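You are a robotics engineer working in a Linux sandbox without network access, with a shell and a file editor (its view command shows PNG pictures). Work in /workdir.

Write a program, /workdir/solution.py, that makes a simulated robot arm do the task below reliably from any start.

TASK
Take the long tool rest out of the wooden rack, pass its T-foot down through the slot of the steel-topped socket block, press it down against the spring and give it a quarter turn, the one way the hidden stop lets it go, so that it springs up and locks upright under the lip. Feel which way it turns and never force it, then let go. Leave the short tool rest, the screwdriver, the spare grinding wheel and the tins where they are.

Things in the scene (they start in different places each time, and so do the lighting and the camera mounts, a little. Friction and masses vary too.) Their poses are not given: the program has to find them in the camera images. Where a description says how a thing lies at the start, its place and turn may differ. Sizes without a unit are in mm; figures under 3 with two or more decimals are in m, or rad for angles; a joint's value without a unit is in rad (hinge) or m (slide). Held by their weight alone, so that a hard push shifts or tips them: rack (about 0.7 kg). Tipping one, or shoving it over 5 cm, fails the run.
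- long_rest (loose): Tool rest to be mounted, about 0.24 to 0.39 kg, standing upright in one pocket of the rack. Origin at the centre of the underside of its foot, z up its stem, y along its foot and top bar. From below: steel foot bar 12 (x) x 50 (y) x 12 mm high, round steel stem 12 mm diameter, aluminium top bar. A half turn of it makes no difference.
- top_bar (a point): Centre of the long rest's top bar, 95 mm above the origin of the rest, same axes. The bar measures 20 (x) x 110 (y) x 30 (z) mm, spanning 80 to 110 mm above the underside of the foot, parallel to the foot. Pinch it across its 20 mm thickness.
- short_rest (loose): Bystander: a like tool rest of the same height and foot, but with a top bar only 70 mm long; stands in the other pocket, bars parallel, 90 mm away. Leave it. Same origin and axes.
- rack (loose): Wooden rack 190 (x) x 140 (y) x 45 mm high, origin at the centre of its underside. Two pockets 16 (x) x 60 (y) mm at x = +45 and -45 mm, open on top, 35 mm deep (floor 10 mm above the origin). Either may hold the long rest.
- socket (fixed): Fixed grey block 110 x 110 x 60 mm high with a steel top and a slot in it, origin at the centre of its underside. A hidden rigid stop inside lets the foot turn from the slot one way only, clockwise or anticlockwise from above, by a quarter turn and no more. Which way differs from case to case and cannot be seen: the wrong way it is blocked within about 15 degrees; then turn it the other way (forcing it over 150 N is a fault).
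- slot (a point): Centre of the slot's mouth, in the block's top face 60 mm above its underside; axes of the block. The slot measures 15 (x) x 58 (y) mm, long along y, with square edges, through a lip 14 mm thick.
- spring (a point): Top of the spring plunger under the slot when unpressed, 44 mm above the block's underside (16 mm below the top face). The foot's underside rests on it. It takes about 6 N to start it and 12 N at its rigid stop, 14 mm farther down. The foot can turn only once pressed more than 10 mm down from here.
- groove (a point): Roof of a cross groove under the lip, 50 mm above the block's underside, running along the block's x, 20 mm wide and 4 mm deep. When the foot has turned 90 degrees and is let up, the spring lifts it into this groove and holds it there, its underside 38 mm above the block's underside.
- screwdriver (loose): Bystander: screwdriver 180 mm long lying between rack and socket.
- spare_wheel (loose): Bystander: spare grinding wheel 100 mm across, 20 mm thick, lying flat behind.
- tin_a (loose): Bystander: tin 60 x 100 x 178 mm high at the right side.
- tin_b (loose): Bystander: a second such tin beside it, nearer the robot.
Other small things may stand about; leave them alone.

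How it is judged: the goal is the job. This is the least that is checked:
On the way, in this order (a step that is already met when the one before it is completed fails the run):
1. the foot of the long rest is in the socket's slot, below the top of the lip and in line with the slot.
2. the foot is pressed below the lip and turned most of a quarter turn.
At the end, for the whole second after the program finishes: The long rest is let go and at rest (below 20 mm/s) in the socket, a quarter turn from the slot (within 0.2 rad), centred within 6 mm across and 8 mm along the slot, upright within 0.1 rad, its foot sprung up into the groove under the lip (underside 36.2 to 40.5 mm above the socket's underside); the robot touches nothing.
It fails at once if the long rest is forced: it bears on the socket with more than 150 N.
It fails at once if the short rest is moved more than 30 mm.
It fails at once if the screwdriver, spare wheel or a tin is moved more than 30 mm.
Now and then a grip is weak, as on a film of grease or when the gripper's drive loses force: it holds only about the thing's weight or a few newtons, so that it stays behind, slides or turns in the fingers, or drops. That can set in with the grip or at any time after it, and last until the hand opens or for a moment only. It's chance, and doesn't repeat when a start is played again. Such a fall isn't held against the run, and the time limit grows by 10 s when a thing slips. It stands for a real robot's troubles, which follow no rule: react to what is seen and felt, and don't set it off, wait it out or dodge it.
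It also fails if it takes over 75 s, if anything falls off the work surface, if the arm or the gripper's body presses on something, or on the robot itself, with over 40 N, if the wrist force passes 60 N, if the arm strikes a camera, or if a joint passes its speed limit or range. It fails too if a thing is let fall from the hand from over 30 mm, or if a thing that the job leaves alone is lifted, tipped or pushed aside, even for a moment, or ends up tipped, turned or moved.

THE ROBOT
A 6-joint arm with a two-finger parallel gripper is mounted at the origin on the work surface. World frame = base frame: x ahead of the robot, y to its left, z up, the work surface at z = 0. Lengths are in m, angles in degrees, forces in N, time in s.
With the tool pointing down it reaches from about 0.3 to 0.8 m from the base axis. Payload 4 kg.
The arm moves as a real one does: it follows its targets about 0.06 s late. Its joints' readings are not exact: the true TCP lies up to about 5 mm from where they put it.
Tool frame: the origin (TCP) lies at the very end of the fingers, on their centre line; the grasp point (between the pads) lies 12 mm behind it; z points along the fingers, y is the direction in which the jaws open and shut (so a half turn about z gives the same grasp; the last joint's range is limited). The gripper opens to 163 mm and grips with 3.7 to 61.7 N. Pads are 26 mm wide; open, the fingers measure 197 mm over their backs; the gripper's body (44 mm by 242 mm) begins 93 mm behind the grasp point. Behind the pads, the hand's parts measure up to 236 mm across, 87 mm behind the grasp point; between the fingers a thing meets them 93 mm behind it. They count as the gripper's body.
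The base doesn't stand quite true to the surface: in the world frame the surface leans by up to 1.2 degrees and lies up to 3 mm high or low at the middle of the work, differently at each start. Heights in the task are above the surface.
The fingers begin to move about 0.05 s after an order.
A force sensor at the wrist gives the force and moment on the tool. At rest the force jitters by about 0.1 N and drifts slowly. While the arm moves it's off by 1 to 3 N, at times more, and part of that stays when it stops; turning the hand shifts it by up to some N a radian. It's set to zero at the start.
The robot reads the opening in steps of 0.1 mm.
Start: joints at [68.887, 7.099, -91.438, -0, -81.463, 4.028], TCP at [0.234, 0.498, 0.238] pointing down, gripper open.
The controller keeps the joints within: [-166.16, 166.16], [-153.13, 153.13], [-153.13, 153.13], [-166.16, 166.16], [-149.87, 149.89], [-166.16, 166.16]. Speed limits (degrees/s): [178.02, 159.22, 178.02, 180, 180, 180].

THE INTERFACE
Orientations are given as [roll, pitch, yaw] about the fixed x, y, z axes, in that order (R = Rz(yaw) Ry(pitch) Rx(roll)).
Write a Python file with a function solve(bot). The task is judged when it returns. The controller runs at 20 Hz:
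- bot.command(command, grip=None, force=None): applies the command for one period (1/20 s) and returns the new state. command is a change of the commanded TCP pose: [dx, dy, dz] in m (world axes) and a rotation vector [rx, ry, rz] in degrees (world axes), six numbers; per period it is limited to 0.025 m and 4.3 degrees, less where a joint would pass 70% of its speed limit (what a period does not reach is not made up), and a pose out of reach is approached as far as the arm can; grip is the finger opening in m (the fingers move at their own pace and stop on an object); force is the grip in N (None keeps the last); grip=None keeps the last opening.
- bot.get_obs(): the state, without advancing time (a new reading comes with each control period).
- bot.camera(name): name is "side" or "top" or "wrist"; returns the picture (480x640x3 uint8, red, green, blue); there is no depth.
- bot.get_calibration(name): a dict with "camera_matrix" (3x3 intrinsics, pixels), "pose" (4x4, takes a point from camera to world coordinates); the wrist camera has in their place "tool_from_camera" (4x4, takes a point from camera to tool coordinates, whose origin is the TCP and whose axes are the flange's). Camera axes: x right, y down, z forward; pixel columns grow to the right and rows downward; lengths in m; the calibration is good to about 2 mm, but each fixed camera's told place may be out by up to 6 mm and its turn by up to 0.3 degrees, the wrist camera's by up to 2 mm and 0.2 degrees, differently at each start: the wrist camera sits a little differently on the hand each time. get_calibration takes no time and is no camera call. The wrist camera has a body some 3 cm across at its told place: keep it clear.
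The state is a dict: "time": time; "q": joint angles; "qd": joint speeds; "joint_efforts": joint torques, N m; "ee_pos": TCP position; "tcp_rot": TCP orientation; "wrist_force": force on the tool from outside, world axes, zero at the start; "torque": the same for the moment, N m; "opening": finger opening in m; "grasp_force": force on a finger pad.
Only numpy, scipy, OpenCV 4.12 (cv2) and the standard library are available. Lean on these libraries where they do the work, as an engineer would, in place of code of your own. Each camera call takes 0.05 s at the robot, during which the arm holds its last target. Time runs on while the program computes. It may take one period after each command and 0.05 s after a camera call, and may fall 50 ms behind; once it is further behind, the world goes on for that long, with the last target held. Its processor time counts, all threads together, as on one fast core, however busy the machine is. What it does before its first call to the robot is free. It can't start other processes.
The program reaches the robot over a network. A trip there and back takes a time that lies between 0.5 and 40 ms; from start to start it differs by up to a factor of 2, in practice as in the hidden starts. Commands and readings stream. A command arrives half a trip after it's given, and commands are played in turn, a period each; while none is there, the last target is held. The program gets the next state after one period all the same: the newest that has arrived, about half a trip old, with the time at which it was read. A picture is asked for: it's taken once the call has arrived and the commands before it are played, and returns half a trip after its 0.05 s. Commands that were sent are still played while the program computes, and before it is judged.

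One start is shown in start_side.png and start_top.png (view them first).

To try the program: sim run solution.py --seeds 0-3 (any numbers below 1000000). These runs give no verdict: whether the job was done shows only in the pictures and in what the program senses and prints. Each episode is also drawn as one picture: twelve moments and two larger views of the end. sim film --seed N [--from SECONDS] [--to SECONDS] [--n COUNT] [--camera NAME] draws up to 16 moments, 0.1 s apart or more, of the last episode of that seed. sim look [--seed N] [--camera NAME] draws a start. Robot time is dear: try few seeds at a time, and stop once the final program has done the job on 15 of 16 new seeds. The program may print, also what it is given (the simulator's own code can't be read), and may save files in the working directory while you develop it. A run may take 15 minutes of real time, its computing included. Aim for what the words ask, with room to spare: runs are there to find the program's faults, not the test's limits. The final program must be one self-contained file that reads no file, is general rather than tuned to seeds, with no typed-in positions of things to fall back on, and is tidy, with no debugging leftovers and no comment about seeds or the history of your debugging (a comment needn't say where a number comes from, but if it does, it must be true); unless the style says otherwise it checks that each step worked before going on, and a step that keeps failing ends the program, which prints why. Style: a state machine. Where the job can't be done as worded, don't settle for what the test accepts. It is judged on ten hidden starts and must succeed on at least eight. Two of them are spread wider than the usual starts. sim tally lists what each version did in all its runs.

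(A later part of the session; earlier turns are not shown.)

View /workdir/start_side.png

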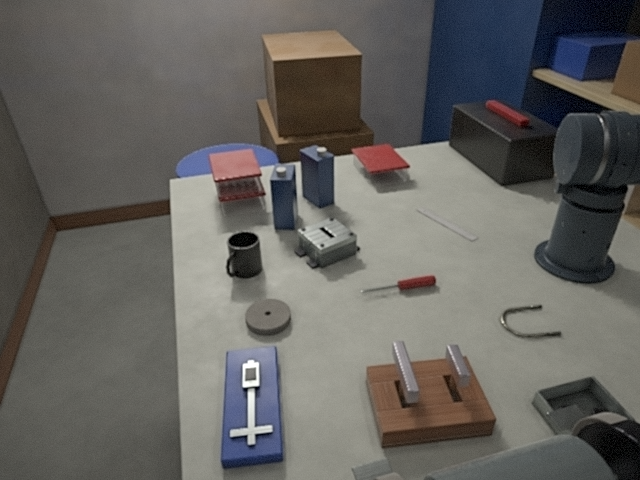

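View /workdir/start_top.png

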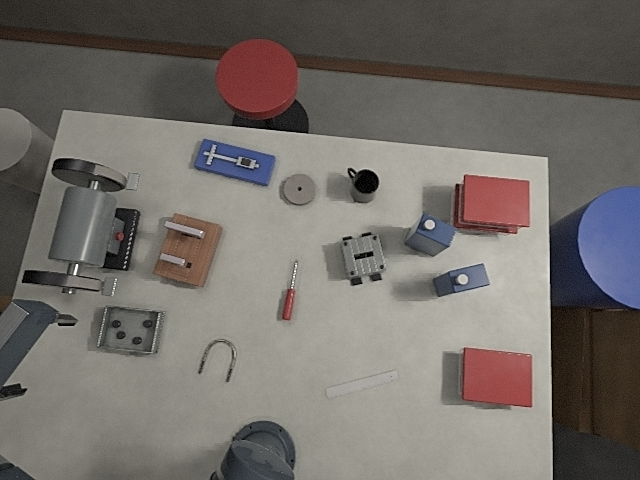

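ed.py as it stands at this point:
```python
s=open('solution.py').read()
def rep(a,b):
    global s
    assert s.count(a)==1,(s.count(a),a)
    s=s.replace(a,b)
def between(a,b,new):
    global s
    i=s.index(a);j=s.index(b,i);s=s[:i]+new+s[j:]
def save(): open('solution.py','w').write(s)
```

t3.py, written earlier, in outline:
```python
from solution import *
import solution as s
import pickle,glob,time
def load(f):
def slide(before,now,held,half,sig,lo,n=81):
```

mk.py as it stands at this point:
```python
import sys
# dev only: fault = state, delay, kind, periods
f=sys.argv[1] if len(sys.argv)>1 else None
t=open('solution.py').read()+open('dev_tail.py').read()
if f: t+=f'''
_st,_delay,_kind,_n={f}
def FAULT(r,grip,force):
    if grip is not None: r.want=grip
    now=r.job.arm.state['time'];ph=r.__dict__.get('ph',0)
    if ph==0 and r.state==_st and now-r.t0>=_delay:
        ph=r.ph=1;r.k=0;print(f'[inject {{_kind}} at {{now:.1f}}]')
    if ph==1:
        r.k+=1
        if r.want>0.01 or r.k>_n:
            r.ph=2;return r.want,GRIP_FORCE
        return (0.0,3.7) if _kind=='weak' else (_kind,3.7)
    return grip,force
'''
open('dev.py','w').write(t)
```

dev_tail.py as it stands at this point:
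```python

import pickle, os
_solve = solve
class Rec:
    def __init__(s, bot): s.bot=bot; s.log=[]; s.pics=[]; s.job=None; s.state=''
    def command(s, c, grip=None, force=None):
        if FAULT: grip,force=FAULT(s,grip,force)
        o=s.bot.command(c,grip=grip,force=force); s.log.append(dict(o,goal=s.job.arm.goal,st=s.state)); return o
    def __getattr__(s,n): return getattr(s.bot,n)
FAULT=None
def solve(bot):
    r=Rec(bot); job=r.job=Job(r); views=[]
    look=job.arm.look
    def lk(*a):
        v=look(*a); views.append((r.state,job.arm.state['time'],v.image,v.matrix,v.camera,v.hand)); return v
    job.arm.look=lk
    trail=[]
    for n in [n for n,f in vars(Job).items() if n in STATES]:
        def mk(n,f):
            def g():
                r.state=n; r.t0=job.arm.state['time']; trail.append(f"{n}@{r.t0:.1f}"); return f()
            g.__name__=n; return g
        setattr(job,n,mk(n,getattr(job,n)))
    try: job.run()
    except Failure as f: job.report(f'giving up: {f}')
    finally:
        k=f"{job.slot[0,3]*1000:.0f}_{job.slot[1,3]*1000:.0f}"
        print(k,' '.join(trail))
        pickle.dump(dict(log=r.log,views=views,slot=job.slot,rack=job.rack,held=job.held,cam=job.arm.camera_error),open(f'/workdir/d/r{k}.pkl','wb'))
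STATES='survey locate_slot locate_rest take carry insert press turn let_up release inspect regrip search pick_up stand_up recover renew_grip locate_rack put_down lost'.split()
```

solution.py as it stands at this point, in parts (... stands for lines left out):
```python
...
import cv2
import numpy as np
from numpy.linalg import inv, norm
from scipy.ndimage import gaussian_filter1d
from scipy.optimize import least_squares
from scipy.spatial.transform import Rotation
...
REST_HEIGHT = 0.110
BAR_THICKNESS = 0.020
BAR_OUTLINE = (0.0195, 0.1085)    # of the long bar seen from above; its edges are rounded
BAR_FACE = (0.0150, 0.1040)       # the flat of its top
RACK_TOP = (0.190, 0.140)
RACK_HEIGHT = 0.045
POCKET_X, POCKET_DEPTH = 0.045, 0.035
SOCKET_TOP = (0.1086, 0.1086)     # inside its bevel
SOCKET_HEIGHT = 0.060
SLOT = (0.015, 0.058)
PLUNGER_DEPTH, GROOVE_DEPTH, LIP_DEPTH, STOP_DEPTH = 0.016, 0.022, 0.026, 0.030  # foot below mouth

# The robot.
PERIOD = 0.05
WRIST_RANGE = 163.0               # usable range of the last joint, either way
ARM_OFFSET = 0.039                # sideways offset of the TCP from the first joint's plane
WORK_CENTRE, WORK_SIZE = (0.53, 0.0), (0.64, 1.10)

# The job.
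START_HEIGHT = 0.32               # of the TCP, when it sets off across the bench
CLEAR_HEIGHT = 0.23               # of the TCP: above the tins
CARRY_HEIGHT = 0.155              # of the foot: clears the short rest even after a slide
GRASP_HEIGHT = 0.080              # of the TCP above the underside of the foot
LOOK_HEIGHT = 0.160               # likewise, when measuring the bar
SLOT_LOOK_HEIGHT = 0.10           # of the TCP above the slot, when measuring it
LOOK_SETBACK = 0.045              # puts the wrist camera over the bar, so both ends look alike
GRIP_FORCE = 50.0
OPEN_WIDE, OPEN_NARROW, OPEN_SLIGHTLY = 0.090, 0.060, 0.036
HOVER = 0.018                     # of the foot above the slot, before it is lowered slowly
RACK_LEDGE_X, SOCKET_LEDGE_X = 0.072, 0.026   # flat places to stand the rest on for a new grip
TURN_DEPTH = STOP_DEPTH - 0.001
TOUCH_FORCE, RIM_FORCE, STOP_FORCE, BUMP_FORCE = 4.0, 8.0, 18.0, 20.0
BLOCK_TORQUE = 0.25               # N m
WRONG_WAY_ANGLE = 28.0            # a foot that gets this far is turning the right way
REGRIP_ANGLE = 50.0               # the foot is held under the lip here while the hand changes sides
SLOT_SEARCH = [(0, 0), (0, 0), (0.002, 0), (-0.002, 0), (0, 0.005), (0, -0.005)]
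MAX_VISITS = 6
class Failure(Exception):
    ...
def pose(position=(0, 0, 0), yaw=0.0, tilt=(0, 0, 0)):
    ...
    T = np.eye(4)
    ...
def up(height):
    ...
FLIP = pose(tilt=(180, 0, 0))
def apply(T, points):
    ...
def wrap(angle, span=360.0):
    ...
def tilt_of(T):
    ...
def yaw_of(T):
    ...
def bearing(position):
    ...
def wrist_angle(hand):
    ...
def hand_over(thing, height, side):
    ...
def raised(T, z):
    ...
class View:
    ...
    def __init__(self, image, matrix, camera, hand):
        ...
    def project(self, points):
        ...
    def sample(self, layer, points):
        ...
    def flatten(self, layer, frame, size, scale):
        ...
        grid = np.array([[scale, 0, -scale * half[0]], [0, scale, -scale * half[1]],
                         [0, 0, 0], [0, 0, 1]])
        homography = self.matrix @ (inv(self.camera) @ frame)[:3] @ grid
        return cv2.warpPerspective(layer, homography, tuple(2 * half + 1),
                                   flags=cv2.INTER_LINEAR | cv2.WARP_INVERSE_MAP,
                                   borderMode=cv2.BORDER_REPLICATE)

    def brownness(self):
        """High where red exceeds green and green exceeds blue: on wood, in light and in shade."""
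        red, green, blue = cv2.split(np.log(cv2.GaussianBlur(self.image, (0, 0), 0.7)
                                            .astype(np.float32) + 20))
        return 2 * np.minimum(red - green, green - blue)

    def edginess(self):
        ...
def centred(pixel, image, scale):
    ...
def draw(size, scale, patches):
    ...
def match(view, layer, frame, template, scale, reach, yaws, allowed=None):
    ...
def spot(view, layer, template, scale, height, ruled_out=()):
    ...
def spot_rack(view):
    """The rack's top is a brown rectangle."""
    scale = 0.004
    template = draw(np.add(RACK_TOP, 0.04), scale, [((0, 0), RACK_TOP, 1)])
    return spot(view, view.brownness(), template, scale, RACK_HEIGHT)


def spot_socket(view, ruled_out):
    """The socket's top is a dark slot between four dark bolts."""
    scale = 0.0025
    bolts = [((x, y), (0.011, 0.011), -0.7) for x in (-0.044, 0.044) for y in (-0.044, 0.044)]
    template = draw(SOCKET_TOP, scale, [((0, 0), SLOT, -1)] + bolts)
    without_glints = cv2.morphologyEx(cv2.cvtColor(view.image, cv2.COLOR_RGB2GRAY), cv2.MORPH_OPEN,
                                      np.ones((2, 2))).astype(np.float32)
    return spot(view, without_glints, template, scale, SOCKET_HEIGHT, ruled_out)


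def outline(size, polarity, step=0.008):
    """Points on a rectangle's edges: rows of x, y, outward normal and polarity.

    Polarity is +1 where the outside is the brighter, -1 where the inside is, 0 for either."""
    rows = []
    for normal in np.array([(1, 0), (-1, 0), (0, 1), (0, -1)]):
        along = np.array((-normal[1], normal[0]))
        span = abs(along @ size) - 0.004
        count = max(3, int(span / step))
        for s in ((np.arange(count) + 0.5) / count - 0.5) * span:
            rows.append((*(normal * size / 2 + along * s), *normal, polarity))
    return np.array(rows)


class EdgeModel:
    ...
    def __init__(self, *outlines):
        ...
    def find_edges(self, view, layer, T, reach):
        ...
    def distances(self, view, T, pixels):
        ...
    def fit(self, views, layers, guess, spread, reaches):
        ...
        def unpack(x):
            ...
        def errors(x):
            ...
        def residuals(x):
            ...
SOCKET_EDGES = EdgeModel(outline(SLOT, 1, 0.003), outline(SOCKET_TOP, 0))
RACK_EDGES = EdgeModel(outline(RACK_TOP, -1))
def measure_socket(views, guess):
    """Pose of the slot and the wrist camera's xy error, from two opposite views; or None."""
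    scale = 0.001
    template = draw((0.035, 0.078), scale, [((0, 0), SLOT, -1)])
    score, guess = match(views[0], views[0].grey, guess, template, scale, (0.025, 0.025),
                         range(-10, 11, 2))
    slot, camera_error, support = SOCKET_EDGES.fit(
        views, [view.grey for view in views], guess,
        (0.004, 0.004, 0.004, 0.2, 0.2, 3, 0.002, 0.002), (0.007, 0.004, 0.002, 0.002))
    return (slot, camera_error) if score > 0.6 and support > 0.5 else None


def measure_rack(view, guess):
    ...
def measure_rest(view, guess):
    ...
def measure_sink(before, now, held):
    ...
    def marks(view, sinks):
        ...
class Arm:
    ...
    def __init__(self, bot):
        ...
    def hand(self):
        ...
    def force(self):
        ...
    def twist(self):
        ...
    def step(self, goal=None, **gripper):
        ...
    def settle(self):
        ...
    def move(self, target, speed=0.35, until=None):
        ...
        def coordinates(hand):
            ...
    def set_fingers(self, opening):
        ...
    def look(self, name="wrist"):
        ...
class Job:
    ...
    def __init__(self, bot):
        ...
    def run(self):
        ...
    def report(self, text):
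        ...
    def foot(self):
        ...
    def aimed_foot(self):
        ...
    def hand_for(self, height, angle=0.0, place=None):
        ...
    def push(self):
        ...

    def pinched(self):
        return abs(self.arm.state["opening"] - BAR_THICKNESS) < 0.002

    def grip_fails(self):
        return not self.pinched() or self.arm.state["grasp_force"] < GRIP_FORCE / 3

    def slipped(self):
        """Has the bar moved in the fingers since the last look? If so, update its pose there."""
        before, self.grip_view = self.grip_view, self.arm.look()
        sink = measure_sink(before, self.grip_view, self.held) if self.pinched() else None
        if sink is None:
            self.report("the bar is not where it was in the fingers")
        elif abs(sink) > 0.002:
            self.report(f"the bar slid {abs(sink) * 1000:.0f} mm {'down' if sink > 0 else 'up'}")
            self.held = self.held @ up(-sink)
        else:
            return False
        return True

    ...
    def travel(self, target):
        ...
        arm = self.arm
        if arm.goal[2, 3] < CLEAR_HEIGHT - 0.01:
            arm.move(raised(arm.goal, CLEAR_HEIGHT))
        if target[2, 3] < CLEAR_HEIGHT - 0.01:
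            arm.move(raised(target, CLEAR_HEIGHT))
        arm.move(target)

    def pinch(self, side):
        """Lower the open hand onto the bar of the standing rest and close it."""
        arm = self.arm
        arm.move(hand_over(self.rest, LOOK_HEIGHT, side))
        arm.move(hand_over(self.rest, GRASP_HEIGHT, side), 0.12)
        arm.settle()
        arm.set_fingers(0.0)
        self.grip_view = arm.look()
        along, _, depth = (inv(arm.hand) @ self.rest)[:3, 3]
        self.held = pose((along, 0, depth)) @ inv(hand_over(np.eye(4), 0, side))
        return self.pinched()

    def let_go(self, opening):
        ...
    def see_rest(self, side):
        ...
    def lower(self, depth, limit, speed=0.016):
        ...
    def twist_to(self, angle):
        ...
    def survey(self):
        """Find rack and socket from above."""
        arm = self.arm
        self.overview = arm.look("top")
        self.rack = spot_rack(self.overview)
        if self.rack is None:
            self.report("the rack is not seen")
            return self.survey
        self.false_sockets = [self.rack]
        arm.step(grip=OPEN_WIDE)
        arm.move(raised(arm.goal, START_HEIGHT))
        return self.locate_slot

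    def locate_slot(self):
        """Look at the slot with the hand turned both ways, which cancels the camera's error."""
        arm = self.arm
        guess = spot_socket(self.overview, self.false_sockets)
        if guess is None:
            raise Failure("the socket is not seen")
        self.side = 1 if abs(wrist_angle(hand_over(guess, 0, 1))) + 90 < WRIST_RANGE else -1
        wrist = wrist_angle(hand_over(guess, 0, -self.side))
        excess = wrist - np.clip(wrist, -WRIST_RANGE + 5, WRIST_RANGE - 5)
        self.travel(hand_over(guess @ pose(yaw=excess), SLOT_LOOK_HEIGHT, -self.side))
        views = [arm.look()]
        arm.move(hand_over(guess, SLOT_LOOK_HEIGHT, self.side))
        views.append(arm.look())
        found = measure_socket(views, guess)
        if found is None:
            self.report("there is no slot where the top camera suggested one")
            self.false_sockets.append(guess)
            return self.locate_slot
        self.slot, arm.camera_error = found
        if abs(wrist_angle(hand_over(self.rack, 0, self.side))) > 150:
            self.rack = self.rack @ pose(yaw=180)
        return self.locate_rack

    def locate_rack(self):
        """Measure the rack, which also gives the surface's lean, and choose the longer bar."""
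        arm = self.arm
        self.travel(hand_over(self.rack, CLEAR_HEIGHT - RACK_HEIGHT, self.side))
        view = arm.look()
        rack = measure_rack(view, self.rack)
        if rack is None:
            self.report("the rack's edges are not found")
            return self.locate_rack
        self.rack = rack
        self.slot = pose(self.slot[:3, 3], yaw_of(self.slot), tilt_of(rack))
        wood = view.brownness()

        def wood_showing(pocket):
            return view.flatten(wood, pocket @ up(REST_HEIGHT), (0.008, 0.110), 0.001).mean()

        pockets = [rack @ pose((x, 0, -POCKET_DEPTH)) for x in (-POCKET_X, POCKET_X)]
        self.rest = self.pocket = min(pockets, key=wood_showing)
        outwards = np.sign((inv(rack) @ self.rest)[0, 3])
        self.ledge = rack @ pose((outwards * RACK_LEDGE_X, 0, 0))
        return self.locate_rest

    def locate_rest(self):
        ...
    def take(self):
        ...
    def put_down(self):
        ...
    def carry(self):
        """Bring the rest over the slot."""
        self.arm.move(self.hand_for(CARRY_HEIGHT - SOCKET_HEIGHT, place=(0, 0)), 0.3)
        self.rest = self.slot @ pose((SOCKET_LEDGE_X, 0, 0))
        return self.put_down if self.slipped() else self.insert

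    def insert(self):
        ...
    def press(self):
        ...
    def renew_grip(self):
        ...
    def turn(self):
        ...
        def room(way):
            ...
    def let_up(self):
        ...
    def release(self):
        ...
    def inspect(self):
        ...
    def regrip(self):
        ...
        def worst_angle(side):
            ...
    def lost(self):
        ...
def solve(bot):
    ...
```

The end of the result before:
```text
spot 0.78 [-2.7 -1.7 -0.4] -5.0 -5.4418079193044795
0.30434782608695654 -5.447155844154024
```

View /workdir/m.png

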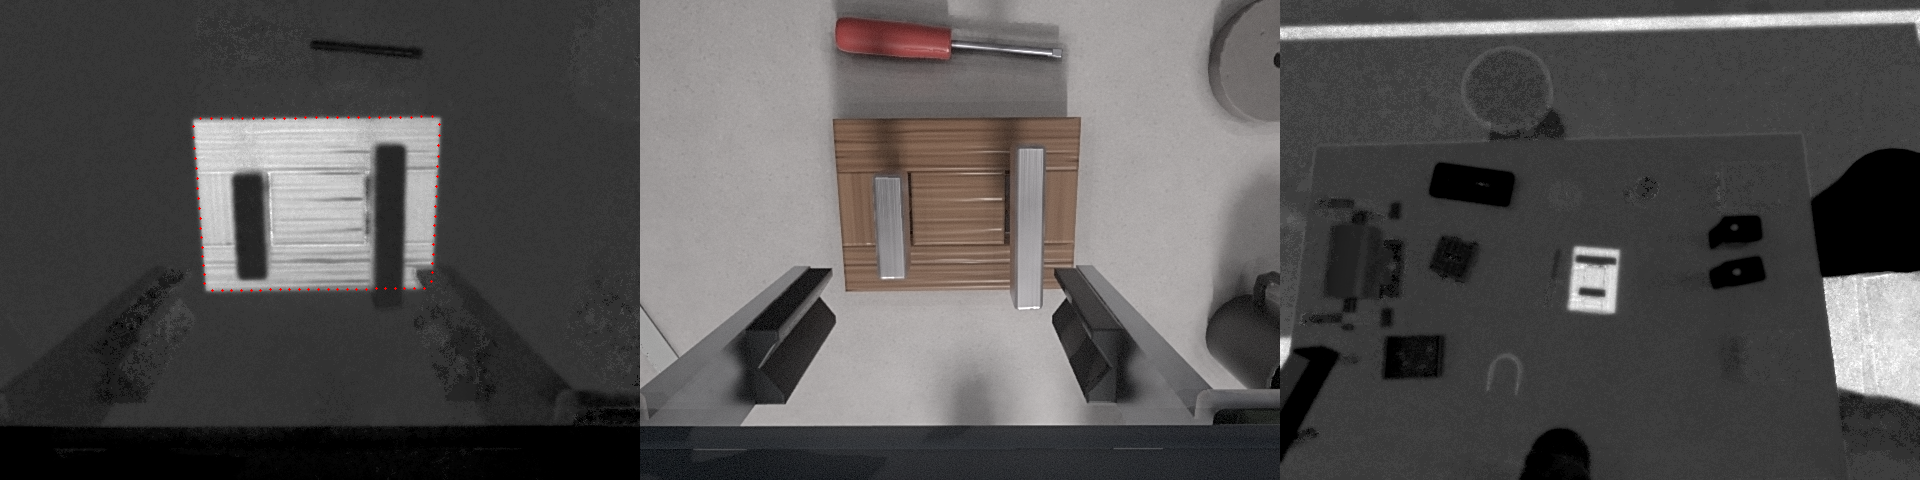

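```bash
cd /workdir; python3 - <<'E'
from ed import *
rep("return 2 * np.minimum(red - green, green - blue)","return 5 * np.minimum(red - green, green - blue)")
rep("(0.53, 0.0), (0.64, 1.10)","(0.53, 0.0), (0.58, 0.96)")
between("def spot_socket","def outline",'''def socket_template(scale):
    """The socket's top is a dark slot between four dark bolts."""
    bolts = [((x, y), (0.011, 0.011), -0.7) for x in (-0.044, 0.044) for y in (-0.044, 0.044)]
    return draw(SOCKET_TOP, scale, [((0, 0), SLOT, -1)] + bolts)


def spot_socket(view, ruled_out):
    scale = 0.0025
    return spot(view, view.matt(2), socket_template(scale), scale, SOCKET_HEIGHT, ruled_out)


def confirm_socket(view, guess):
    """Better pose of the slot from a wrist view of the guessed place; None if it is not there."""
    scale = 0.0012
    score, slot = match(view, view.matt(5), guess, socket_template(scale), scale, (0.03, 0.03),
                        range(-10, 11, 2))
    print("confirm", round(score, 2))
    return slot if score > 0.55 else None


''')
rep('''    def brownness(self):''','''    def matt(self, size):
        """Brightness without the glints that are thinner than size pixels."""
        return np.exp(cv2.morphologyEx(self.grey, cv2.MORPH_OPEN, np.ones((size, size))))

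    def brownness(self):''')
between('''    scale = 0.001
    template = draw((0.035''',"    slot, camera_error, support","")
rep("if score > 0.6 and support > 0.5 else None","if support > 0.4 else None")
rep("    return (slot, camera_error) if","    print('support',round(support,2),camera_error.round(4))\n    return (slot, camera_error) if")
between("    def locate_slot(self):","    def locate_rack",'''    def find_socket(self):
        """Go over the likeliest socket and make sure of it from a safe height."""
        guess = spot_socket(self.overview, self.false_sockets)
        if guess is None:
            raise Failure("the socket is not seen")
        self.side = 1 if abs(wrist_angle(hand_over(guess, 0, 1))) + 90 < WRIST_RANGE else -1
        self.travel(raised(self.far_side(guess), CLEAR_HEIGHT))
        self.slot = confirm_socket(self.arm.look(), guess)
        if self.slot is None:
            self.report("there is no socket where the top camera suggested one")
            self.false_sockets.append(guess)
            return self.find_socket
        return self.locate_slot

    def locate_slot(self):
        """Look at the slot with the hand turned both ways, which cancels the camera's error."""
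        arm, views = self.arm, []
        for hand in self.far_side(self.slot), hand_over(self.slot, SLOT_LOOK_HEIGHT, self.side):
            arm.move(hand)
            views.append(arm.look())
        found = measure_socket(views, self.slot)
        if found is None:
            self.report("the slot's edges are not found")
            return self.locate_slot
        self.slot, arm.camera_error = found
        if abs(wrist_angle(hand_over(self.rack, 0, self.side))) > WRIST_RANGE - 15:
            self.rack = self.rack @ pose(yaw=180)
        return self.locate_rack

''')
rep("        return self.locate_slot\n\n    def find_socket","        return self.find_socket\n\n    def find_socket")
rep("    def pinch(self, side):",'''    def far_side(self, slot):
        """Hand over the slot, turned as far from the working grasp as the wrist allows."""
        wrist = wrist_angle(hand_over(slot, 0, -self.side))
        excess = wrist - np.clip(wrist, -WRIST_RANGE + 5, WRIST_RANGE - 5)
        return hand_over(slot @ pose(yaw=excess), SLOT_LOOK_HEIGHT, -self.side)

    def pinch(self, side):''')
rep("    def slipped(self):","    def slipped(self, tolerance=0.002):")
rep("elif abs(sink) > 0.002:","elif abs(sink) > tolerance:")
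rep("        return self.put_down if self.slipped() else self.insert","        # The light on the bar has changed on the way, so only a long slide can be told.\n        return self.put_down if self.slipped(0.006) else self.insert")
save()
E
sed -i "s/ put_down lost'/ put_down lost find_socket'/; s/k=f\"{job.slot.*/k=f\"{job.slot[0,3]*1000:.0f}_{job.slot[1,3]*1000:.0f}\" if job.slot is not None else 'none'/" dev_tail.py
cat > t8.py <<'E'
from t3 import *
import glob
for f in sorted(glob.glob('d/r*.pkl')):
    d=pickle.load(open(f,'rb'));V=[View(*v[2:]) for v in d['views']];t=time.time()
    G=spot_rack(V[0]);S=spot_socket(V[0],[G]);t=time.time()-t;S2=spot_socket(V[0],[G,S])
    R=measure_rack(V[3],G);S=confirm_socket(V[1],S);measure_socket(V[1:3],S);confirm_socket(V[3],G)
    sup=[RACK_EDGES.fit([V[i]],[V[i].brownness()],g,(0.01, 0.01, 0.008, 1, 1, 5, 0, 0),(0.02, 0.008, 0.003, 0.002))[2] for i,g in((3,G),(1,S))]
    print('    ',f[3:-4],(R-d['rack'])[:3,3]*1000,np.array(sup),round(t,2))
E
python3 t8.py | paste - - - -; sed -n '/^class Job/,$p' solution.py
```

```text
spot 0.72 spot 0.85 spot 0.61 confirm 0.71	support 1.0 [-0.  0.]	confirm 0.31	     400_-166 [-0.   0.4 -0.9] [0.8 0. ] 0.52
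spot 0.76 spot 0.87 spot 0.57 confirm 0.75	support 1.0 [-0. -0.]	confirm 0.36	     432_-161 [ 0.1  0.2 -0.7] [0.8 0. ] 0.45
spot 0.79 spot 0.87 spot 0.59 confirm 0.88	support 1.0 [-0. -0.]	confirm 0.21	     435_132 [-0.1 -0.  -0.8] [0.8 0. ] 0.42
spot 0.79 spot 0.85 spot 0.55 confirm 0.76	support 1.0 [-0. -0.]	confirm 0.36	     437_-242 [0.1 0.2 0. ] [0.8 0. ] 0.45
spot 0.74 spot 0.89 spot 0.63 confirm 0.71	support 1.0 [0. 0.]	confirm 0.29	     461_-325 [ 0.   0.3 -0.6] [0.9 0. ] 0.44
spot 0.76 spot 0.89 spot 0.54 confirm 0.89	support 1.0 [0. 0.]	confirm 0.32	     465_-332 [ 0.   0.2 -0.8] [0.9 0. ] 0.61
spot 0.77 spot 0.85 spot 0.6 confirm 0.82	support 1.0 [ 0. -0.]	confirm 0.42	     476_109 [ 0.1 -0.1 -0.9] [0.9 0. ] 0.42
spot 0.71 spot 0.85 spot 0.59 confirm 0.86	support 1.0 [0. 0.]	confirm 0.29	     486_-55 [-0.   0.2 -0.6] [0.9 0. ] 0.43
spot 0.73 spot 0.86 spot 0.51 confirm 0.77	support 1.0 [ 0. -0.]	confirm 0.25	     504_-209 [ 0.   0.2 -0.8] [0.8 0. ] 0.44
spot 0.75 spot 0.88 spot 0.61 confirm 0.71	support 1.0 [-0. -0.]	confirm 0.37	     511_-176 [-0.1 -0.2 -0.8] [0.9 0. ] 0.43
spot 0.76 spot 0.82 spot 0.59 confirm 0.91	support 1.0 [0. 0.]	confirm 0.3	     533_242 [ 0.1  0.2 -0.6] [0.8 0. ] 0.46
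spot 0.77 spot 0.81 spot 0.62 confirm 0.84	support 1.0 [-0.  0.]	confirm 0.3	     556_-153 [ 0.1  0.1 -0.4] [0.8 0. ] 0.45
spot 0.79 spot 0.8 spot 0.53 confirm 0.84	support 1.0 [ 0. -0.]	confirm 0.35	     563_195 [-0.2  0.1 -0.3] [0.8 0. ] 0.43
spot 0.78 spot 0.9 spot 0.59 confirm 0.91	support 1.0 [-0.  0.]	confirm 0.32	     565_-205 [ 0.1  0.2 -0.9] [0.9 0. ] 0.43
spot 0.78 spot 0.77 spot 0.61 confirm 0.86	support 1.0 [-0.  0.]	confirm 0.28	     580_313 [ 0.  -0.1 -0.7] [0.8 0. ] 0.44
spot 0.68 spot 0.89 spot 0.53 confirm 0.83	support 1.0 [ 0. -0.]	confirm 0.25	     594_-221 [ 0.   0.1 -0.5] [0.9 0. ] 0.44
spot 0.76 spot 0.86 spot 0.61 confirm 0.88	support 1.0 [ 0. -0.]	confirm 0.4	     615_115 [ 0.1  0.  -0.6] [0.8 0. ] 0.43
spot 0.73 spot 0.8 spot 0.62 confirm 0.84	support 0.97 [0. 0.]	confirm 0.49	     640_192 [ 0.  -0.1 -0.6] [0.8 0. ] 0.45
spot 0.76 spot 0.85 spot 0.65 confirm 0.9	support 1.0 [0. 0.]	confirm 0.31	     649_199 [-0.1 -0.1 -0.7] [0.8 0. ] 0.44
class Job:
    """State machine: each state is a method that does a step, checks it and returns the next."""

    def __init__(self, bot):
        self.arm = Arm(bot)
        self.overview = None              # first view from the top camera
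        self.rack = self.slot = None      # poses of the rack's top and of the slot's mouth
        self.false_sockets = []
        self.pocket = None                # pose of the floor of the long rest's pocket
        self.ledge = None                 # flat place on the rack, away from the short rest
        self.side = None                  # which of the two like grasps brings it to the socket
        self.rest = None                  # pose in which the rest was last seen standing
        self.held = None                  # pose of the rest in the hand
        self.grip_view = None             # last view of the bar in the fingers
        self.free_force = None            # wrist force before the foot is pressed
        self.misses = 0                   # times the foot has landed on the rim
        self.place = None                 # where in the slot the foot went in
        self.way = None                   # +1 anticlockwise, -1 clockwise, once it is known
        self.seated = False               # the foot was felt to rise into the groove

    def run(self):
        state, visits = self.survey, {}
        while state is not None:
            name = state.__name__
            visits[name] = visits.get(name, 0) + 1
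            if visits[name] > MAX_VISITS:
                raise Failure(f"step '{name}' keeps failing")
            state = state()

    def report(self, text):
        print(f"{self.arm.state['time']:5.1f} s: {text}")

    # ---- the rest in the hand

    def foot(self):
        """Pose of the held rest in the slot's frame."""
        return inv(self.slot) @ self.arm.hand @ self.held

    def aimed_foot(self):
        """The same as commanded."""
        return inv(self.slot) @ self.arm.goal @ self.held

    def hand_for(self, height, angle=0.0, place=None):
        """Hand pose that puts the foot at a height, angle and xy place in the slot's frame."""
        place = self.place if place is None else place
        return self.slot @ pose((*place, height), angle) @ inv(self.held)

    def push(self):
        """How hard the rest is pushed up from below."""
        return self.arm.force[2] - self.free_force[2]

    def pinched(self):
        return abs(self.arm.state["opening"] - BAR_THICKNESS) < 0.002

    def grip_fails(self):
        return not self.pinched() or self.arm.state["grasp_force"] < GRIP_FORCE / 3

    def slipped(self, tolerance=0.002):
        """Has the bar moved in the fingers since the last look? If so, update its pose there."""
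        before, self.grip_view = self.grip_view, self.arm.look()
        sink = measure_sink(before, self.grip_view, self.held) if self.pinched() else None
        if sink is None:
            self.report("the bar is not where it was in the fingers")
        elif abs(sink) > tolerance:
            self.report(f"the bar slid {abs(sink) * 1000:.0f} mm {'down' if sink > 0 else 'up'}")
            self.held = self.held @ up(-sink)
        else:
            return False
        return True

    # ---- moves shared by the states

    def travel(self, target):
        """Go up clear of everything, across, and down to the target."""
        arm = self.arm
        if arm.goal[2, 3] < CLEAR_HEIGHT - 0.01:
            arm.move(raised(arm.goal, CLEAR_HEIGHT))
        if target[2, 3] < CLEAR_HEIGHT - 0.01:
            arm.move(raised(target, CLEAR_HEIGHT))
        arm.move(target)

    def far_side(self, slot):
        """Hand over the slot, turned as far from the working grasp as the wrist allows."""
        wrist = wrist_angle(hand_over(slot, 0, -self.side))
        excess = wrist - np.clip(wrist, -WRIST_RANGE + 5, WRIST_RANGE - 5)
        return hand_over(slot @ pose(yaw=excess), SLOT_LOOK_HEIGHT, -self.side)

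    def pinch(self, side):
        """Lower the open hand onto the bar of the standing rest and close it."""
        arm = self.arm
        arm.move(hand_over(self.rest, LOOK_HEIGHT, side))
        arm.move(hand_over(self.rest, GRASP_HEIGHT, side), 0.12)
        arm.settle()
        arm.set_fingers(0.0)
        self.grip_view = arm.look()
        along, _, depth = (inv(arm.hand) @ self.rest)[:3, 3]
        self.held = pose((along, 0, depth)) @ inv(hand_over(np.eye(4), 0, side))
        return self.pinched()

    def let_go(self, opening):
        arm = self.arm
        arm.set_fingers(opening)
        if arm.state["opening"] < opening - 0.01:
            raise Failure("the fingers do not open")
        arm.move(arm.goal @ up(GRASP_HEIGHT - LOOK_HEIGHT), 0.2)

    def see_rest(self, side):
        """Measure the rest from above the place where it should stand. False if it is not there."""
        self.arm.move(hand_over(self.rest, LOOK_HEIGHT, side) @ pose((-LOOK_SETBACK, 0, 0)))
        for _ in range(2):
            rest = measure_rest(self.arm.look(), self.rest)
            if rest is not None:
                self.rest = rest
                return True
        return False

    def lower(self, depth, limit, speed=0.016):
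        """Lower the foot slowly, steering it straight. True if the push reached the limit."""
        aim, angle = self.aimed_foot()[:3, 3], yaw_of(self.aimed_foot())
        while self.push() < limit:
            foot = self.foot()[:3, 3]
            if foot[2] < depth or aim[2] < depth - 0.008:
                return False
            aim[:2] += np.clip(0.15 * (self.place - foot[:2]), -0.0004, 0.0004)
            aim[:2] = np.clip(aim[:2], self.place - 0.003, self.place + 0.003)
            aim[2] -= (speed if self.push() < 10 else speed / 2) * PERIOD
            self.arm.step(self.hand_for(aim[2], angle, aim[:2]))
        return True

    def twist_to(self, angle):
        """Turn the pressed foot. False if it is blocked or forces the fingers apart first."""
        arm, aim = self.arm, yaw_of(self.aimed_foot())
        way, free = np.sign(angle - aim), arm.twist
        while way * (angle - aim) > 0.01:
            rate = 45 if WRONG_WAY_ANGLE - 1 < abs(aim) < 80 else 18
            aim += way * min(abs(angle - aim), rate * PERIOD)
            arm.step(self.hand_for(-TURN_DEPTH, aim))
            if (way * (arm.twist - free) > BLOCK_TORQUE or not self.pinched()
                    or norm(arm.force[:2] - self.free_force[:2]) > BUMP_FORCE):
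                arm.step(self.hand_for(-TURN_DEPTH, yaw_of(self.foot()) - way))
                return False
        return True

    # ---- states

    def survey(self):
        """Find rack and socket from above."""
        arm = self.arm
        self.overview = arm.look("top")
        self.rack = spot_rack(self.overview)
        if self.rack is None:
            self.report("the rack is not seen")
            return self.survey
        self.false_sockets = [self.rack]
        arm.step(grip=OPEN_WIDE)
        arm.move(raised(arm.goal, START_HEIGHT))
        return self.find_socket

    def find_socket(self):
        """Go over the likeliest socket and make sure of it from a safe height."""
        guess = spot_socket(self.overview, self.false_sockets)
        if guess is None:
            raise Failure("the socket is not seen")
        self.side = 1 if abs(wrist_angle(hand_over(guess, 0, 1))) + 90 < WRIST_RANGE else -1
        self.travel(raised(self.far_side(guess), CLEAR_HEIGHT))
        self.slot = confirm_socket(self.arm.look(), guess)
        if self.slot is None:
            self.report("there is no socket where the top camera suggested one")
            self.false_sockets.append(guess)
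            return self.find_socket
        return self.locate_slot

    def locate_slot(self):
        """Look at the slot with the hand turned both ways, which cancels the camera's error."""
        arm, views = self.arm, []
        for hand in self.far_side(self.slot), hand_over(self.slot, SLOT_LOOK_HEIGHT, self.side):
            arm.move(hand)
            views.append(arm.look())
        found = measure_socket(views, self.slot)
        if found is None:
            self.report("the slot's edges are not found")
            return self.locate_slot
        self.slot, arm.camera_error = found
        if abs(wrist_angle(hand_over(self.rack, 0, self.side))) > WRIST_RANGE - 15:
            self.rack = self.rack @ pose(yaw=180)
        return self.locate_rack

    def locate_rack(self):
        """Measure the rack, which also gives the surface's lean, and choose the longer bar."""
        arm = self.arm
        self.travel(hand_over(self.rack, CLEAR_HEIGHT - RACK_HEIGHT, self.side))
        view = arm.look()
        rack = measure_rack(view, self.rack)
        if rack is None:
            self.report("the rack's edges are not found")
            return self.locate_rack
        self.rack = rack
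        self.slot = pose(self.slot[:3, 3], yaw_of(self.slot), tilt_of(rack))
        wood = view.brownness()

        def wood_showing(pocket):
            return view.flatten(wood, pocket @ up(REST_HEIGHT), (0.008, 0.110), 0.001).mean()

        pockets = [rack @ pose((x, 0, -POCKET_DEPTH)) for x in (-POCKET_X, POCKET_X)]
        self.rest = self.pocket = min(pockets, key=wood_showing)
        outwards = np.sign((inv(rack) @ self.rest)[0, 3])
        self.ledge = rack @ pose((outwards * RACK_LEDGE_X, 0, 0))
        return self.locate_rest

    def locate_rest(self):
        """Measure the long rest where it stands."""
        return self.take if self.see_rest(self.side) else self.lost

    def take(self):
        """Pinch the bar and lift the rest, checking that it comes along."""
        arm = self.arm
        arm.step(grip=OPEN_NARROW)
        if not self.pinch(self.side):
            self.report("the fingers missed the bar")
            self.let_go(OPEN_NARROW)
            return self.locate_rest
        whole = arm.move(arm.goal @ up(-0.020), 0.08, self.grip_fails)
        if self.slipped() or not whole:
            return self.put_down
        if norm(self.foot()[:2, 3]) < 2 * SOCKET_LEDGE_X:
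            return self.insert
        whole = arm.move(arm.goal @ up(self.rest[2, 3] + 0.020 - CARRY_HEIGHT), 0.2, self.grip_fails)
        if self.slipped() or not whole:
            if (inv(self.rack) @ arm.hand @ self.held)[2, 3] > 0.008:
                self.rest = self.ledge
            return self.put_down
        return self.carry

    def put_down(self):
        """Stand the rest at the chosen place and let go, so that it can be gripped afresh."""
        arm = self.arm
        if not self.pinched():
            return self.lost
        self.report("putting the rest down for a new grip")
        target = self.rest @ inv(self.held)
        *offset, height = (inv(self.rest) @ arm.hand @ self.held)[:3, 3]
        if norm(offset) > 0.010:
            height = max(height, 0.012)
            arm.move(target @ up(-height), 0.1)
        if height > 0.025:
            arm.move(target @ up(-0.020), 0.15)
        self.free_force = arm.force
        arm.move(target @ up(0.005), 0.02, lambda: self.push() > TOUCH_FORCE)
        arm.step(raised(arm.goal, arm.hand[2, 3]))
        self.let_go(OPEN_NARROW)
        return self.locate_rest

    def carry(self):
        """Bring the rest over the slot."""
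        self.arm.move(self.hand_for(CARRY_HEIGHT - SOCKET_HEIGHT, place=(0, 0)), 0.3)
        self.rest = self.slot @ pose((SOCKET_LEDGE_X, 0, 0))
        # The light on the bar has changed on the way, so only a long slide can be told.
        return self.put_down if self.slipped(0.006) else self.insert

    def insert(self):
        """Lower the foot into the slot. If it lands on the rim, grip afresh; then try beside."""
        arm = self.arm
        self.place = np.array(SLOT_SEARCH[self.misses], float)
        arm.move(self.hand_for(HOVER), 0.15)
        if self.slipped() and self.foot()[2, 3] > 0.004 or not self.pinched():
            return self.put_down
        self.free_force = arm.force
        self.lower(-PLUNGER_DEPTH + 0.004, RIM_FORCE)
        self.slipped()
        if not self.pinched():
            return self.lost
        if self.foot()[2, 3] < -0.007:
            return self.press
        self.report("the foot is on the rim")
        self.misses += 1
        arm.move(self.hand_for(HOVER), 0.04)
        return self.put_down if self.misses == 1 else self.insert

    def press(self):
        """Press the foot down against the spring until its stop is felt."""
        angle = yaw_of(self.aimed_foot())
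        felt = self.lower(-STOP_DEPTH - 0.008, STOP_FORCE)
        self.arm.step(self.hand_for(self.foot()[2, 3] + 0.001, angle))
        self.slipped()
        depth = -self.foot()[2, 3]
        if not felt or depth < STOP_DEPTH - 0.008:
            self.report("the foot did not go down to the spring's stop")
            return self.release if self.way else self.renew_grip
        self.report(f"stop at {depth*1000:.1f}")
        self.slot = self.slot @ up(STOP_DEPTH - depth)
        return self.turn

    def renew_grip(self):
        """Stand the rest gently on the plunger, and open and close the fingers at once.

        In the open slot it is barely stable, so the hand stays around the bar."""
        arm = self.arm
        if not self.pinched():
            return self.lost
        self.report("renewing the grip")
        arm.move(self.hand_for(-PLUNGER_DEPTH + 0.007), 0.03)
        self.slipped()
        self.free_force = arm.force
        self.lower(-PLUNGER_DEPTH - 0.005, 1.8, 0.008)
        arm.step(self.hand_for(self.foot()[2, 3]))
        standing = self.slot @ pose((*self.place, -PLUNGER_DEPTH))
        sink = (inv(arm.hand) @ standing)[2, 3] - GRASP_HEIGHT
        for _ in range(2):
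            arm.step(grip=OPEN_SLIGHTLY)
        arm.move(arm.goal @ up(sink), 0.1)
        arm.set_fingers(0.0)
        self.grip_view = arm.look()
        self.held[2, 3] = (inv(arm.hand) @ standing)[2, 3]
        return self.press if self.pinched() else self.lost

    def turn(self):
        """Feel which way the foot goes, and turn it as far as the wrist allows."""
        arm = self.arm

        def room(way):
            return WRIST_RANGE + way * (arm.state["q"][5] + yaw_of(self.foot()))

        if self.way is None:
            for way in sorted((1, -1), key=room, reverse=True):
                if self.twist_to(way * WRONG_WAY_ANGLE):
                    self.way = way
                    self.report("the foot turns " + ("anticlockwise" if way > 0 else "clockwise"))
                    break
                self.report(f"the foot is blocked at {yaw_of(self.foot()):.0f} deg")
                arm.move(self.hand_for(-TURN_DEPTH))
                arm.settle()
            else:
                self.slipped()
                return self.renew_grip
        self.twist_to(self.way * (90 if room(self.way) >= 90 else REGRIP_ANGLE))
        self.grip_view = arm.look()
        return self.let_up

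    def let_up(self):
        """Let the spring lift the foot, and feel whether it rises past the lip into the groove."""
        arm, angle = self.arm, yaw_of(self.foot())
        square = abs(angle) > 85
        top = -(GROOVE_DEPTH if square else LIP_DEPTH) - 0.001
        for aim in np.arange(-TURN_DEPTH, top + 0.004, 0.0005):
            arm.step(self.hand_for(aim, angle))
            if self.foot()[2, 3] > top - 0.001 or self.push() < -4:
                break
        arm.step(self.hand_for(top, angle))
        held_fast = not self.slipped() and self.pinched()
        self.report(f"up at {self.foot()[2,3]*1000:.1f} angle {angle:.1f} push {self.push():.1f}")
        self.seated = square and held_fast and self.foot()[2, 3] > -LIP_DEPTH + 0.0015
        return self.release

    def release(self):
        """Let go of the rest while the lip holds it."""
        angle = yaw_of(self.foot())
        self.rest = self.slot @ pose((0, 0, -GROOVE_DEPTH if abs(angle) > 81 else -LIP_DEPTH), angle)
        self.let_go(OPEN_WIDE)
        return self.inspect

    def inspect(self):
        """See how the rest stands in the socket: done, or to be gripped again."""
        if not self.see_rest(np.sign(self.held[0, 1])):
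            return self.lost
        seen = inv(self.slot) @ self.rest
        self.report(f"seen {seen[:3,3].round(4)*1000} {yaw_of(seen):.1f}")
        if self.seated and abs(abs(yaw_of(seen)) - 90) < 7 and norm(seen[:2, 3]) < 0.006:
            self.report("the rest is locked in the socket")
            return None
        return self.regrip

    def regrip(self):
        """Pinch the bar again, from the side that leaves the wrist most room to finish the turn."""
        angle = yaw_of(inv(self.slot) @ self.rest)

        def worst_angle(side):
            wrist = wrist_angle(hand_over(self.rest, 0, side))
            return max(abs(wrist), abs(wrist + angle - 90 * self.way))

        self.seated = False
        if not self.pinch(min((1, -1), key=worst_angle) if self.way else self.side):
            return self.lost
        self.free_force = self.arm.force
        self.arm.move(self.hand_for(self.foot()[2, 3], angle if self.way else 0), 0.03)
        return self.press

    def lost(self):
        """The rest is not where it should be: look wherever it could still be standing."""
        self.report("looking for the rest")
        self.let_go(OPEN_WIDE)
        in_slot = self.slot @ up(-PLUNGER_DEPTH)
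        places = [self.rest] if self.way else [in_slot, self.pocket, self.rest]
        for place in sorted(places, key=lambda p: norm((p - self.arm.hand)[:2, 3])):
            side = np.sign(self.held[0, 1]) if self.way else self.side
            self.rest = place
            self.travel(hand_over(place, LOOK_HEIGHT, side))
            if not self.see_rest(side):
                continue
            if place is in_slot:
                self.place = np.zeros(2)
                self.rest = in_slot @ pose((0, (inv(in_slot) @ self.rest)[1, 3], 0))
            return self.regrip if self.way or place is in_slot else self.take
        raise Failure("the rest is not standing in the rack or on the socket; it may have fallen")


def solve(bot):
    job = Job(bot)
    try:
        job.run()
    except Failure as failure:
        job.report(f"giving up: {failure}")
```

```bash
cd /workdir; python3 mk.py; cat >> dev.py <<'E'
SLOT_SEARCH[0]=(0,0.008);SLOT_SEARCH[1]=(0.0035,0);SLOT_SEARCH[2]=(0,0)
_t=Job.turn
def _turn(self):
    global WRIST_RANGE
    if self.way is None: WRIST_RANGE=100
    try: return _t(self)
    finally: WRIST_RANGE=163
Job.turn=_turn
E
sim run dev.py --seeds 7,17 | grep -v drawn; python3 mk.py "('insert',0.5,0.0215,6)"; sim run dev.py --seeds 19 | grep -v drawn; python3 mk.py "('take',4.0,0.0215,6)"; sim run dev.py --seeds 20 | grep -v drawn; python3 mk.py "('take',2.9,0.0205,999)"; sim run dev.py --seeds 21 | grep -v drawn
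```

```text
seed 7: ran (65.4 s, 1.27 s of it while the program computed)
  peaks (forces smoothed over 0.04 s; joint_speed as a share of its limit): {'wrist_N': 24.56, 'joint_speed': 0.42}
  printed:
    spot 0.71 spot 0.85 confirm 0.89
    support 1.0 [0.0004 0.0004]
    bar score 0.54
    sink 0.0 0.94; sink -0.5 0.88; sink 0.5 0.78; sink 0.0 0.89; sink -0.5 0.92;  21.5 s: the foot is on the rim
     22.4 s: putting the rest down for a new grip
    bar score 0.61
    sink 0.0 0.86; sink 8.5 0.81;  31.7 s: the bar slid 8 mm down
     31.7 s: putting the rest down for a new grip
    bar score 0.62
    sink 0.5 0.86; sink 0.0 0.88; sink -0.5 0.87;  42.0 s: the foot is on the rim
    sink 5.5 0.79;  43.5 s: the bar slid 6 mm down
     43.5 s: putting the rest down for a new grip
    bar score 0.56
    sink 0.0 0.93; sink 0.0 0.91; sink 0.0 0.95; sink 0.0 0.96;  56.4 s: stop at 29.8
     58.0 s: the foot turns anticlockwise
    sink 0.5 0.94;  61.2 s: up at -23.5 angle 90.1 push 9.3
    bar score 0.57
     63.9 s: seen [ -0.3  -1.4 -22. ] 91.6
     63.9 s: the rest is locked in the socket
    486_-55 survey@0.0 find_socket@1.3 locate_slot@4.1 locate_rack@8.1 locate_rest@10.5 take@11.9 carry@17.0 insert@18.6 put_down@22.4 locate_rest@25.9 take@26.9 insert@30.7 put_down@31.7 locate_rest@34.7 take@35.8 insert@39.5 insert@42.9 put_down@43.5 locate_rest@46.7 take@47.7 insert@51.5 press@54.8 turn@56.4 let_up@59.9 release@61.2 inspect@62.8
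seed 17: stopped at 62.91 s: the force at the wrist passed 60 N (62.91 s, 1.04 s of it while the program computed)
  peaks (forces smoothed over 0.04 s; joint_speed as a share of its limit): {'wrist_N': 60.28, 'joint_speed': 0.44}
  printed:
    spot 0.76 spot 0.85 confirm 0.84
    support 1.0 [-0.0019  0.0001]
    bar score 0.54
    sink -0.5 0.89; sink 0.0 0.81; sink 0.5 0.54; sink 0.5 0.86; sink 0.0 0.87;  21.9 s: the foot is on the rim
     22.9 s: putting the rest down for a new grip
    bar score 0.49
    sink -0.5 0.91; sink 1.5 0.66; sink 0.0 0.87;  33.7 s: the foot is on the rim
    sink -0.5 0.89; sink 0.5 0.87; sink 0.5 0.87;  39.0 s: stop at 29.6
     39.7 s: the foot is blocked at -11 deg
     41.9 s: the foot turns anticlockwise
    sink 0.5 0.91;  43.5 s: up at -27.2 angle 50.0 push 10.3
    bar score 0.51
     46.1 s: seen [ -1.2   0.1 -26. ] 51.5
    sink -0.5 0.86;  52.4 s: stop at 26.1
    sink 0.5 0.95;  54.7 s: up at -25.7 angle 90.1 push -45.2
    bar score 0.52
     57.4 s: seen [  2.1   1.1 -22. ] 90.6
    sink 0.0 0.93;  62.0 s: stop at 23.8
    503_69 survey@0.0 find_socket@1.3 locate_slot@4.3 locate_rack@8.3 locate_rest@11.0 take@12.1 carry@17.3 insert@19.0 put_down@22.9 locate_rest@26.4 take@27.4 insert@31.1 insert@34.5 press@37.3 turn@39.0 let_up@42.7 release@43.5 inspect@45.1 regrip@46.1 press@51.2 turn@52.4 let_up@54.0 release@54.7 inspect@56.3 regrip@57.4 press@60.8 turn@62.0 let_up@62.4
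2 run
seed 19: ran (22.89 s, 0.58 s of it while the program computed)
  peaks (forces smoothed over 0.04 s; joint_speed as a share of its limit): {'wrist_N': 52.42, 'joint_speed': 0.42}
  printed:
    spot 0.72 spot 0.85 confirm 0.77
    support 1.0 [0.     0.0011]
    bar score 0.65
    sink 0.0 0.94; sink 0.5 0.85; sink 0.5 0.79; [inject 0.0215 at 21.2]
     21.6 s: giving up: the hand ran into something
    400_-166 survey@0.0 find_socket@1.3 locate_slot@4.4 locate_rack@8.5 locate_rest@11.8 take@13.1 carry@18.1 insert@20.7
1 run
seed 20: ran (67.2 s, 1.42 s of it while the program computed)
  peaks (forces smoothed over 0.04 s; joint_speed as a share of its limit): {'wrist_N': 26.04, 'joint_speed': 0.42}
  printed:
    spot 0.77 spot 0.77 confirm 0.88
    support 1.0 [-0.0005  0.    ]
    bar score 0.67
    sink 0.0 0.95; [inject 0.0215 at 17.0]
    sink 26.5 0.41;  17.4 s: the bar slid 26 mm down
     17.4 s: putting the rest down for a new grip
    bar score 0.64
    sink -5.5 0.61;  24.4 s: the bar slid 6 mm up
     24.4 s: putting the rest down for a new grip
    bar score 0.59
    sink -0.5 0.93; sink 0.5 0.78; sink 1.0 0.77; sink 0.5 0.93; sink -1.5 0.88;  38.3 s: the foot is on the rim
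     39.2 s: putting the rest down for a new grip
    bar score 0.62
    sink 0.0 0.96; sink 0.0 0.74; sink 0.0 0.91;  49.7 s: the foot is on the rim
    sink 0.0 0.92; sink 0.0 0.92;  52.7 s: the foot is on the rim
    sink 0.5 0.92; sink 0.0 0.94; sink 0.0 0.91;  58.1 s: stop at 29.7
     59.7 s: the foot turns anticlockwise
    sink 0.0 0.95;  62.8 s: up at -23.1 angle 90.0 push 9.3
    bar score 0.53
     65.6 s: seen [ -1.4   3.5 -22. ] 90.0
     65.6 s: the rest is locked in the socket
    454_-242 survey@0.0 find_socket@1.3 locate_slot@4.9 locate_rack@8.9 locate_rest@11.7 take@13.0 put_down@17.4 locate_rest@19.5 take@20.6 put_down@24.4 locate_rest@27.3 take@28.3 carry@33.5 insert@35.5 put_down@39.2 locate_rest@42.6 take@43.6 insert@47.4 insert@50.6 insert@53.5 press@56.4 turn@58.1 let_up@61.6 release@62.8 inspect@64.4
1 run
seed 21: ran (41.73 s, 1.02 s of it while the program computed)
  peaks (forces smoothed over 0.04 s; joint_speed as a share of its limit): {'wrist_N': 16.75, 'joint_speed': 0.42}
  printed:
    spot 0.76 spot 0.76 confirm 0.87
    support 1.0 [-0.001  -0.0004]
    bar score 0.59
    [inject 0.0205 at 15.6]
    sink 3.5 0.65;  15.9 s: the bar slid 4 mm down
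     15.9 s: putting the rest down for a new grip
    bar score 0.62
    sink 0.0 0.86; sink 0.0 0.86; sink 0.0 0.79; sink 0.0 0.94; sink -0.5 0.93; sink 0.5 0.92;  31.4 s: stop at 31.6
     32.1 s: the foot is blocked at -11 deg
     34.3 s: the foot turns anticlockwise
    sink 0.0 0.89;  37.5 s: up at -23.5 angle 89.9 push 8.7
    bar score 0.57
     40.2 s: seen [  1.4   0.3 -22. ] 90.4
     40.2 s: the rest is locked in the socket
    653_230 survey@0.0 find_socket@1.3 locate_slot@4.6 locate_rack@8.6 locate_rest@11.4 take@12.7 put_down@15.9 locate_rest@17.8 take@18.8 carry@24.0 insert@26.1 press@29.5 turn@31.4 let_up@36.2 release@37.5 inspect@39.0
1 run
```

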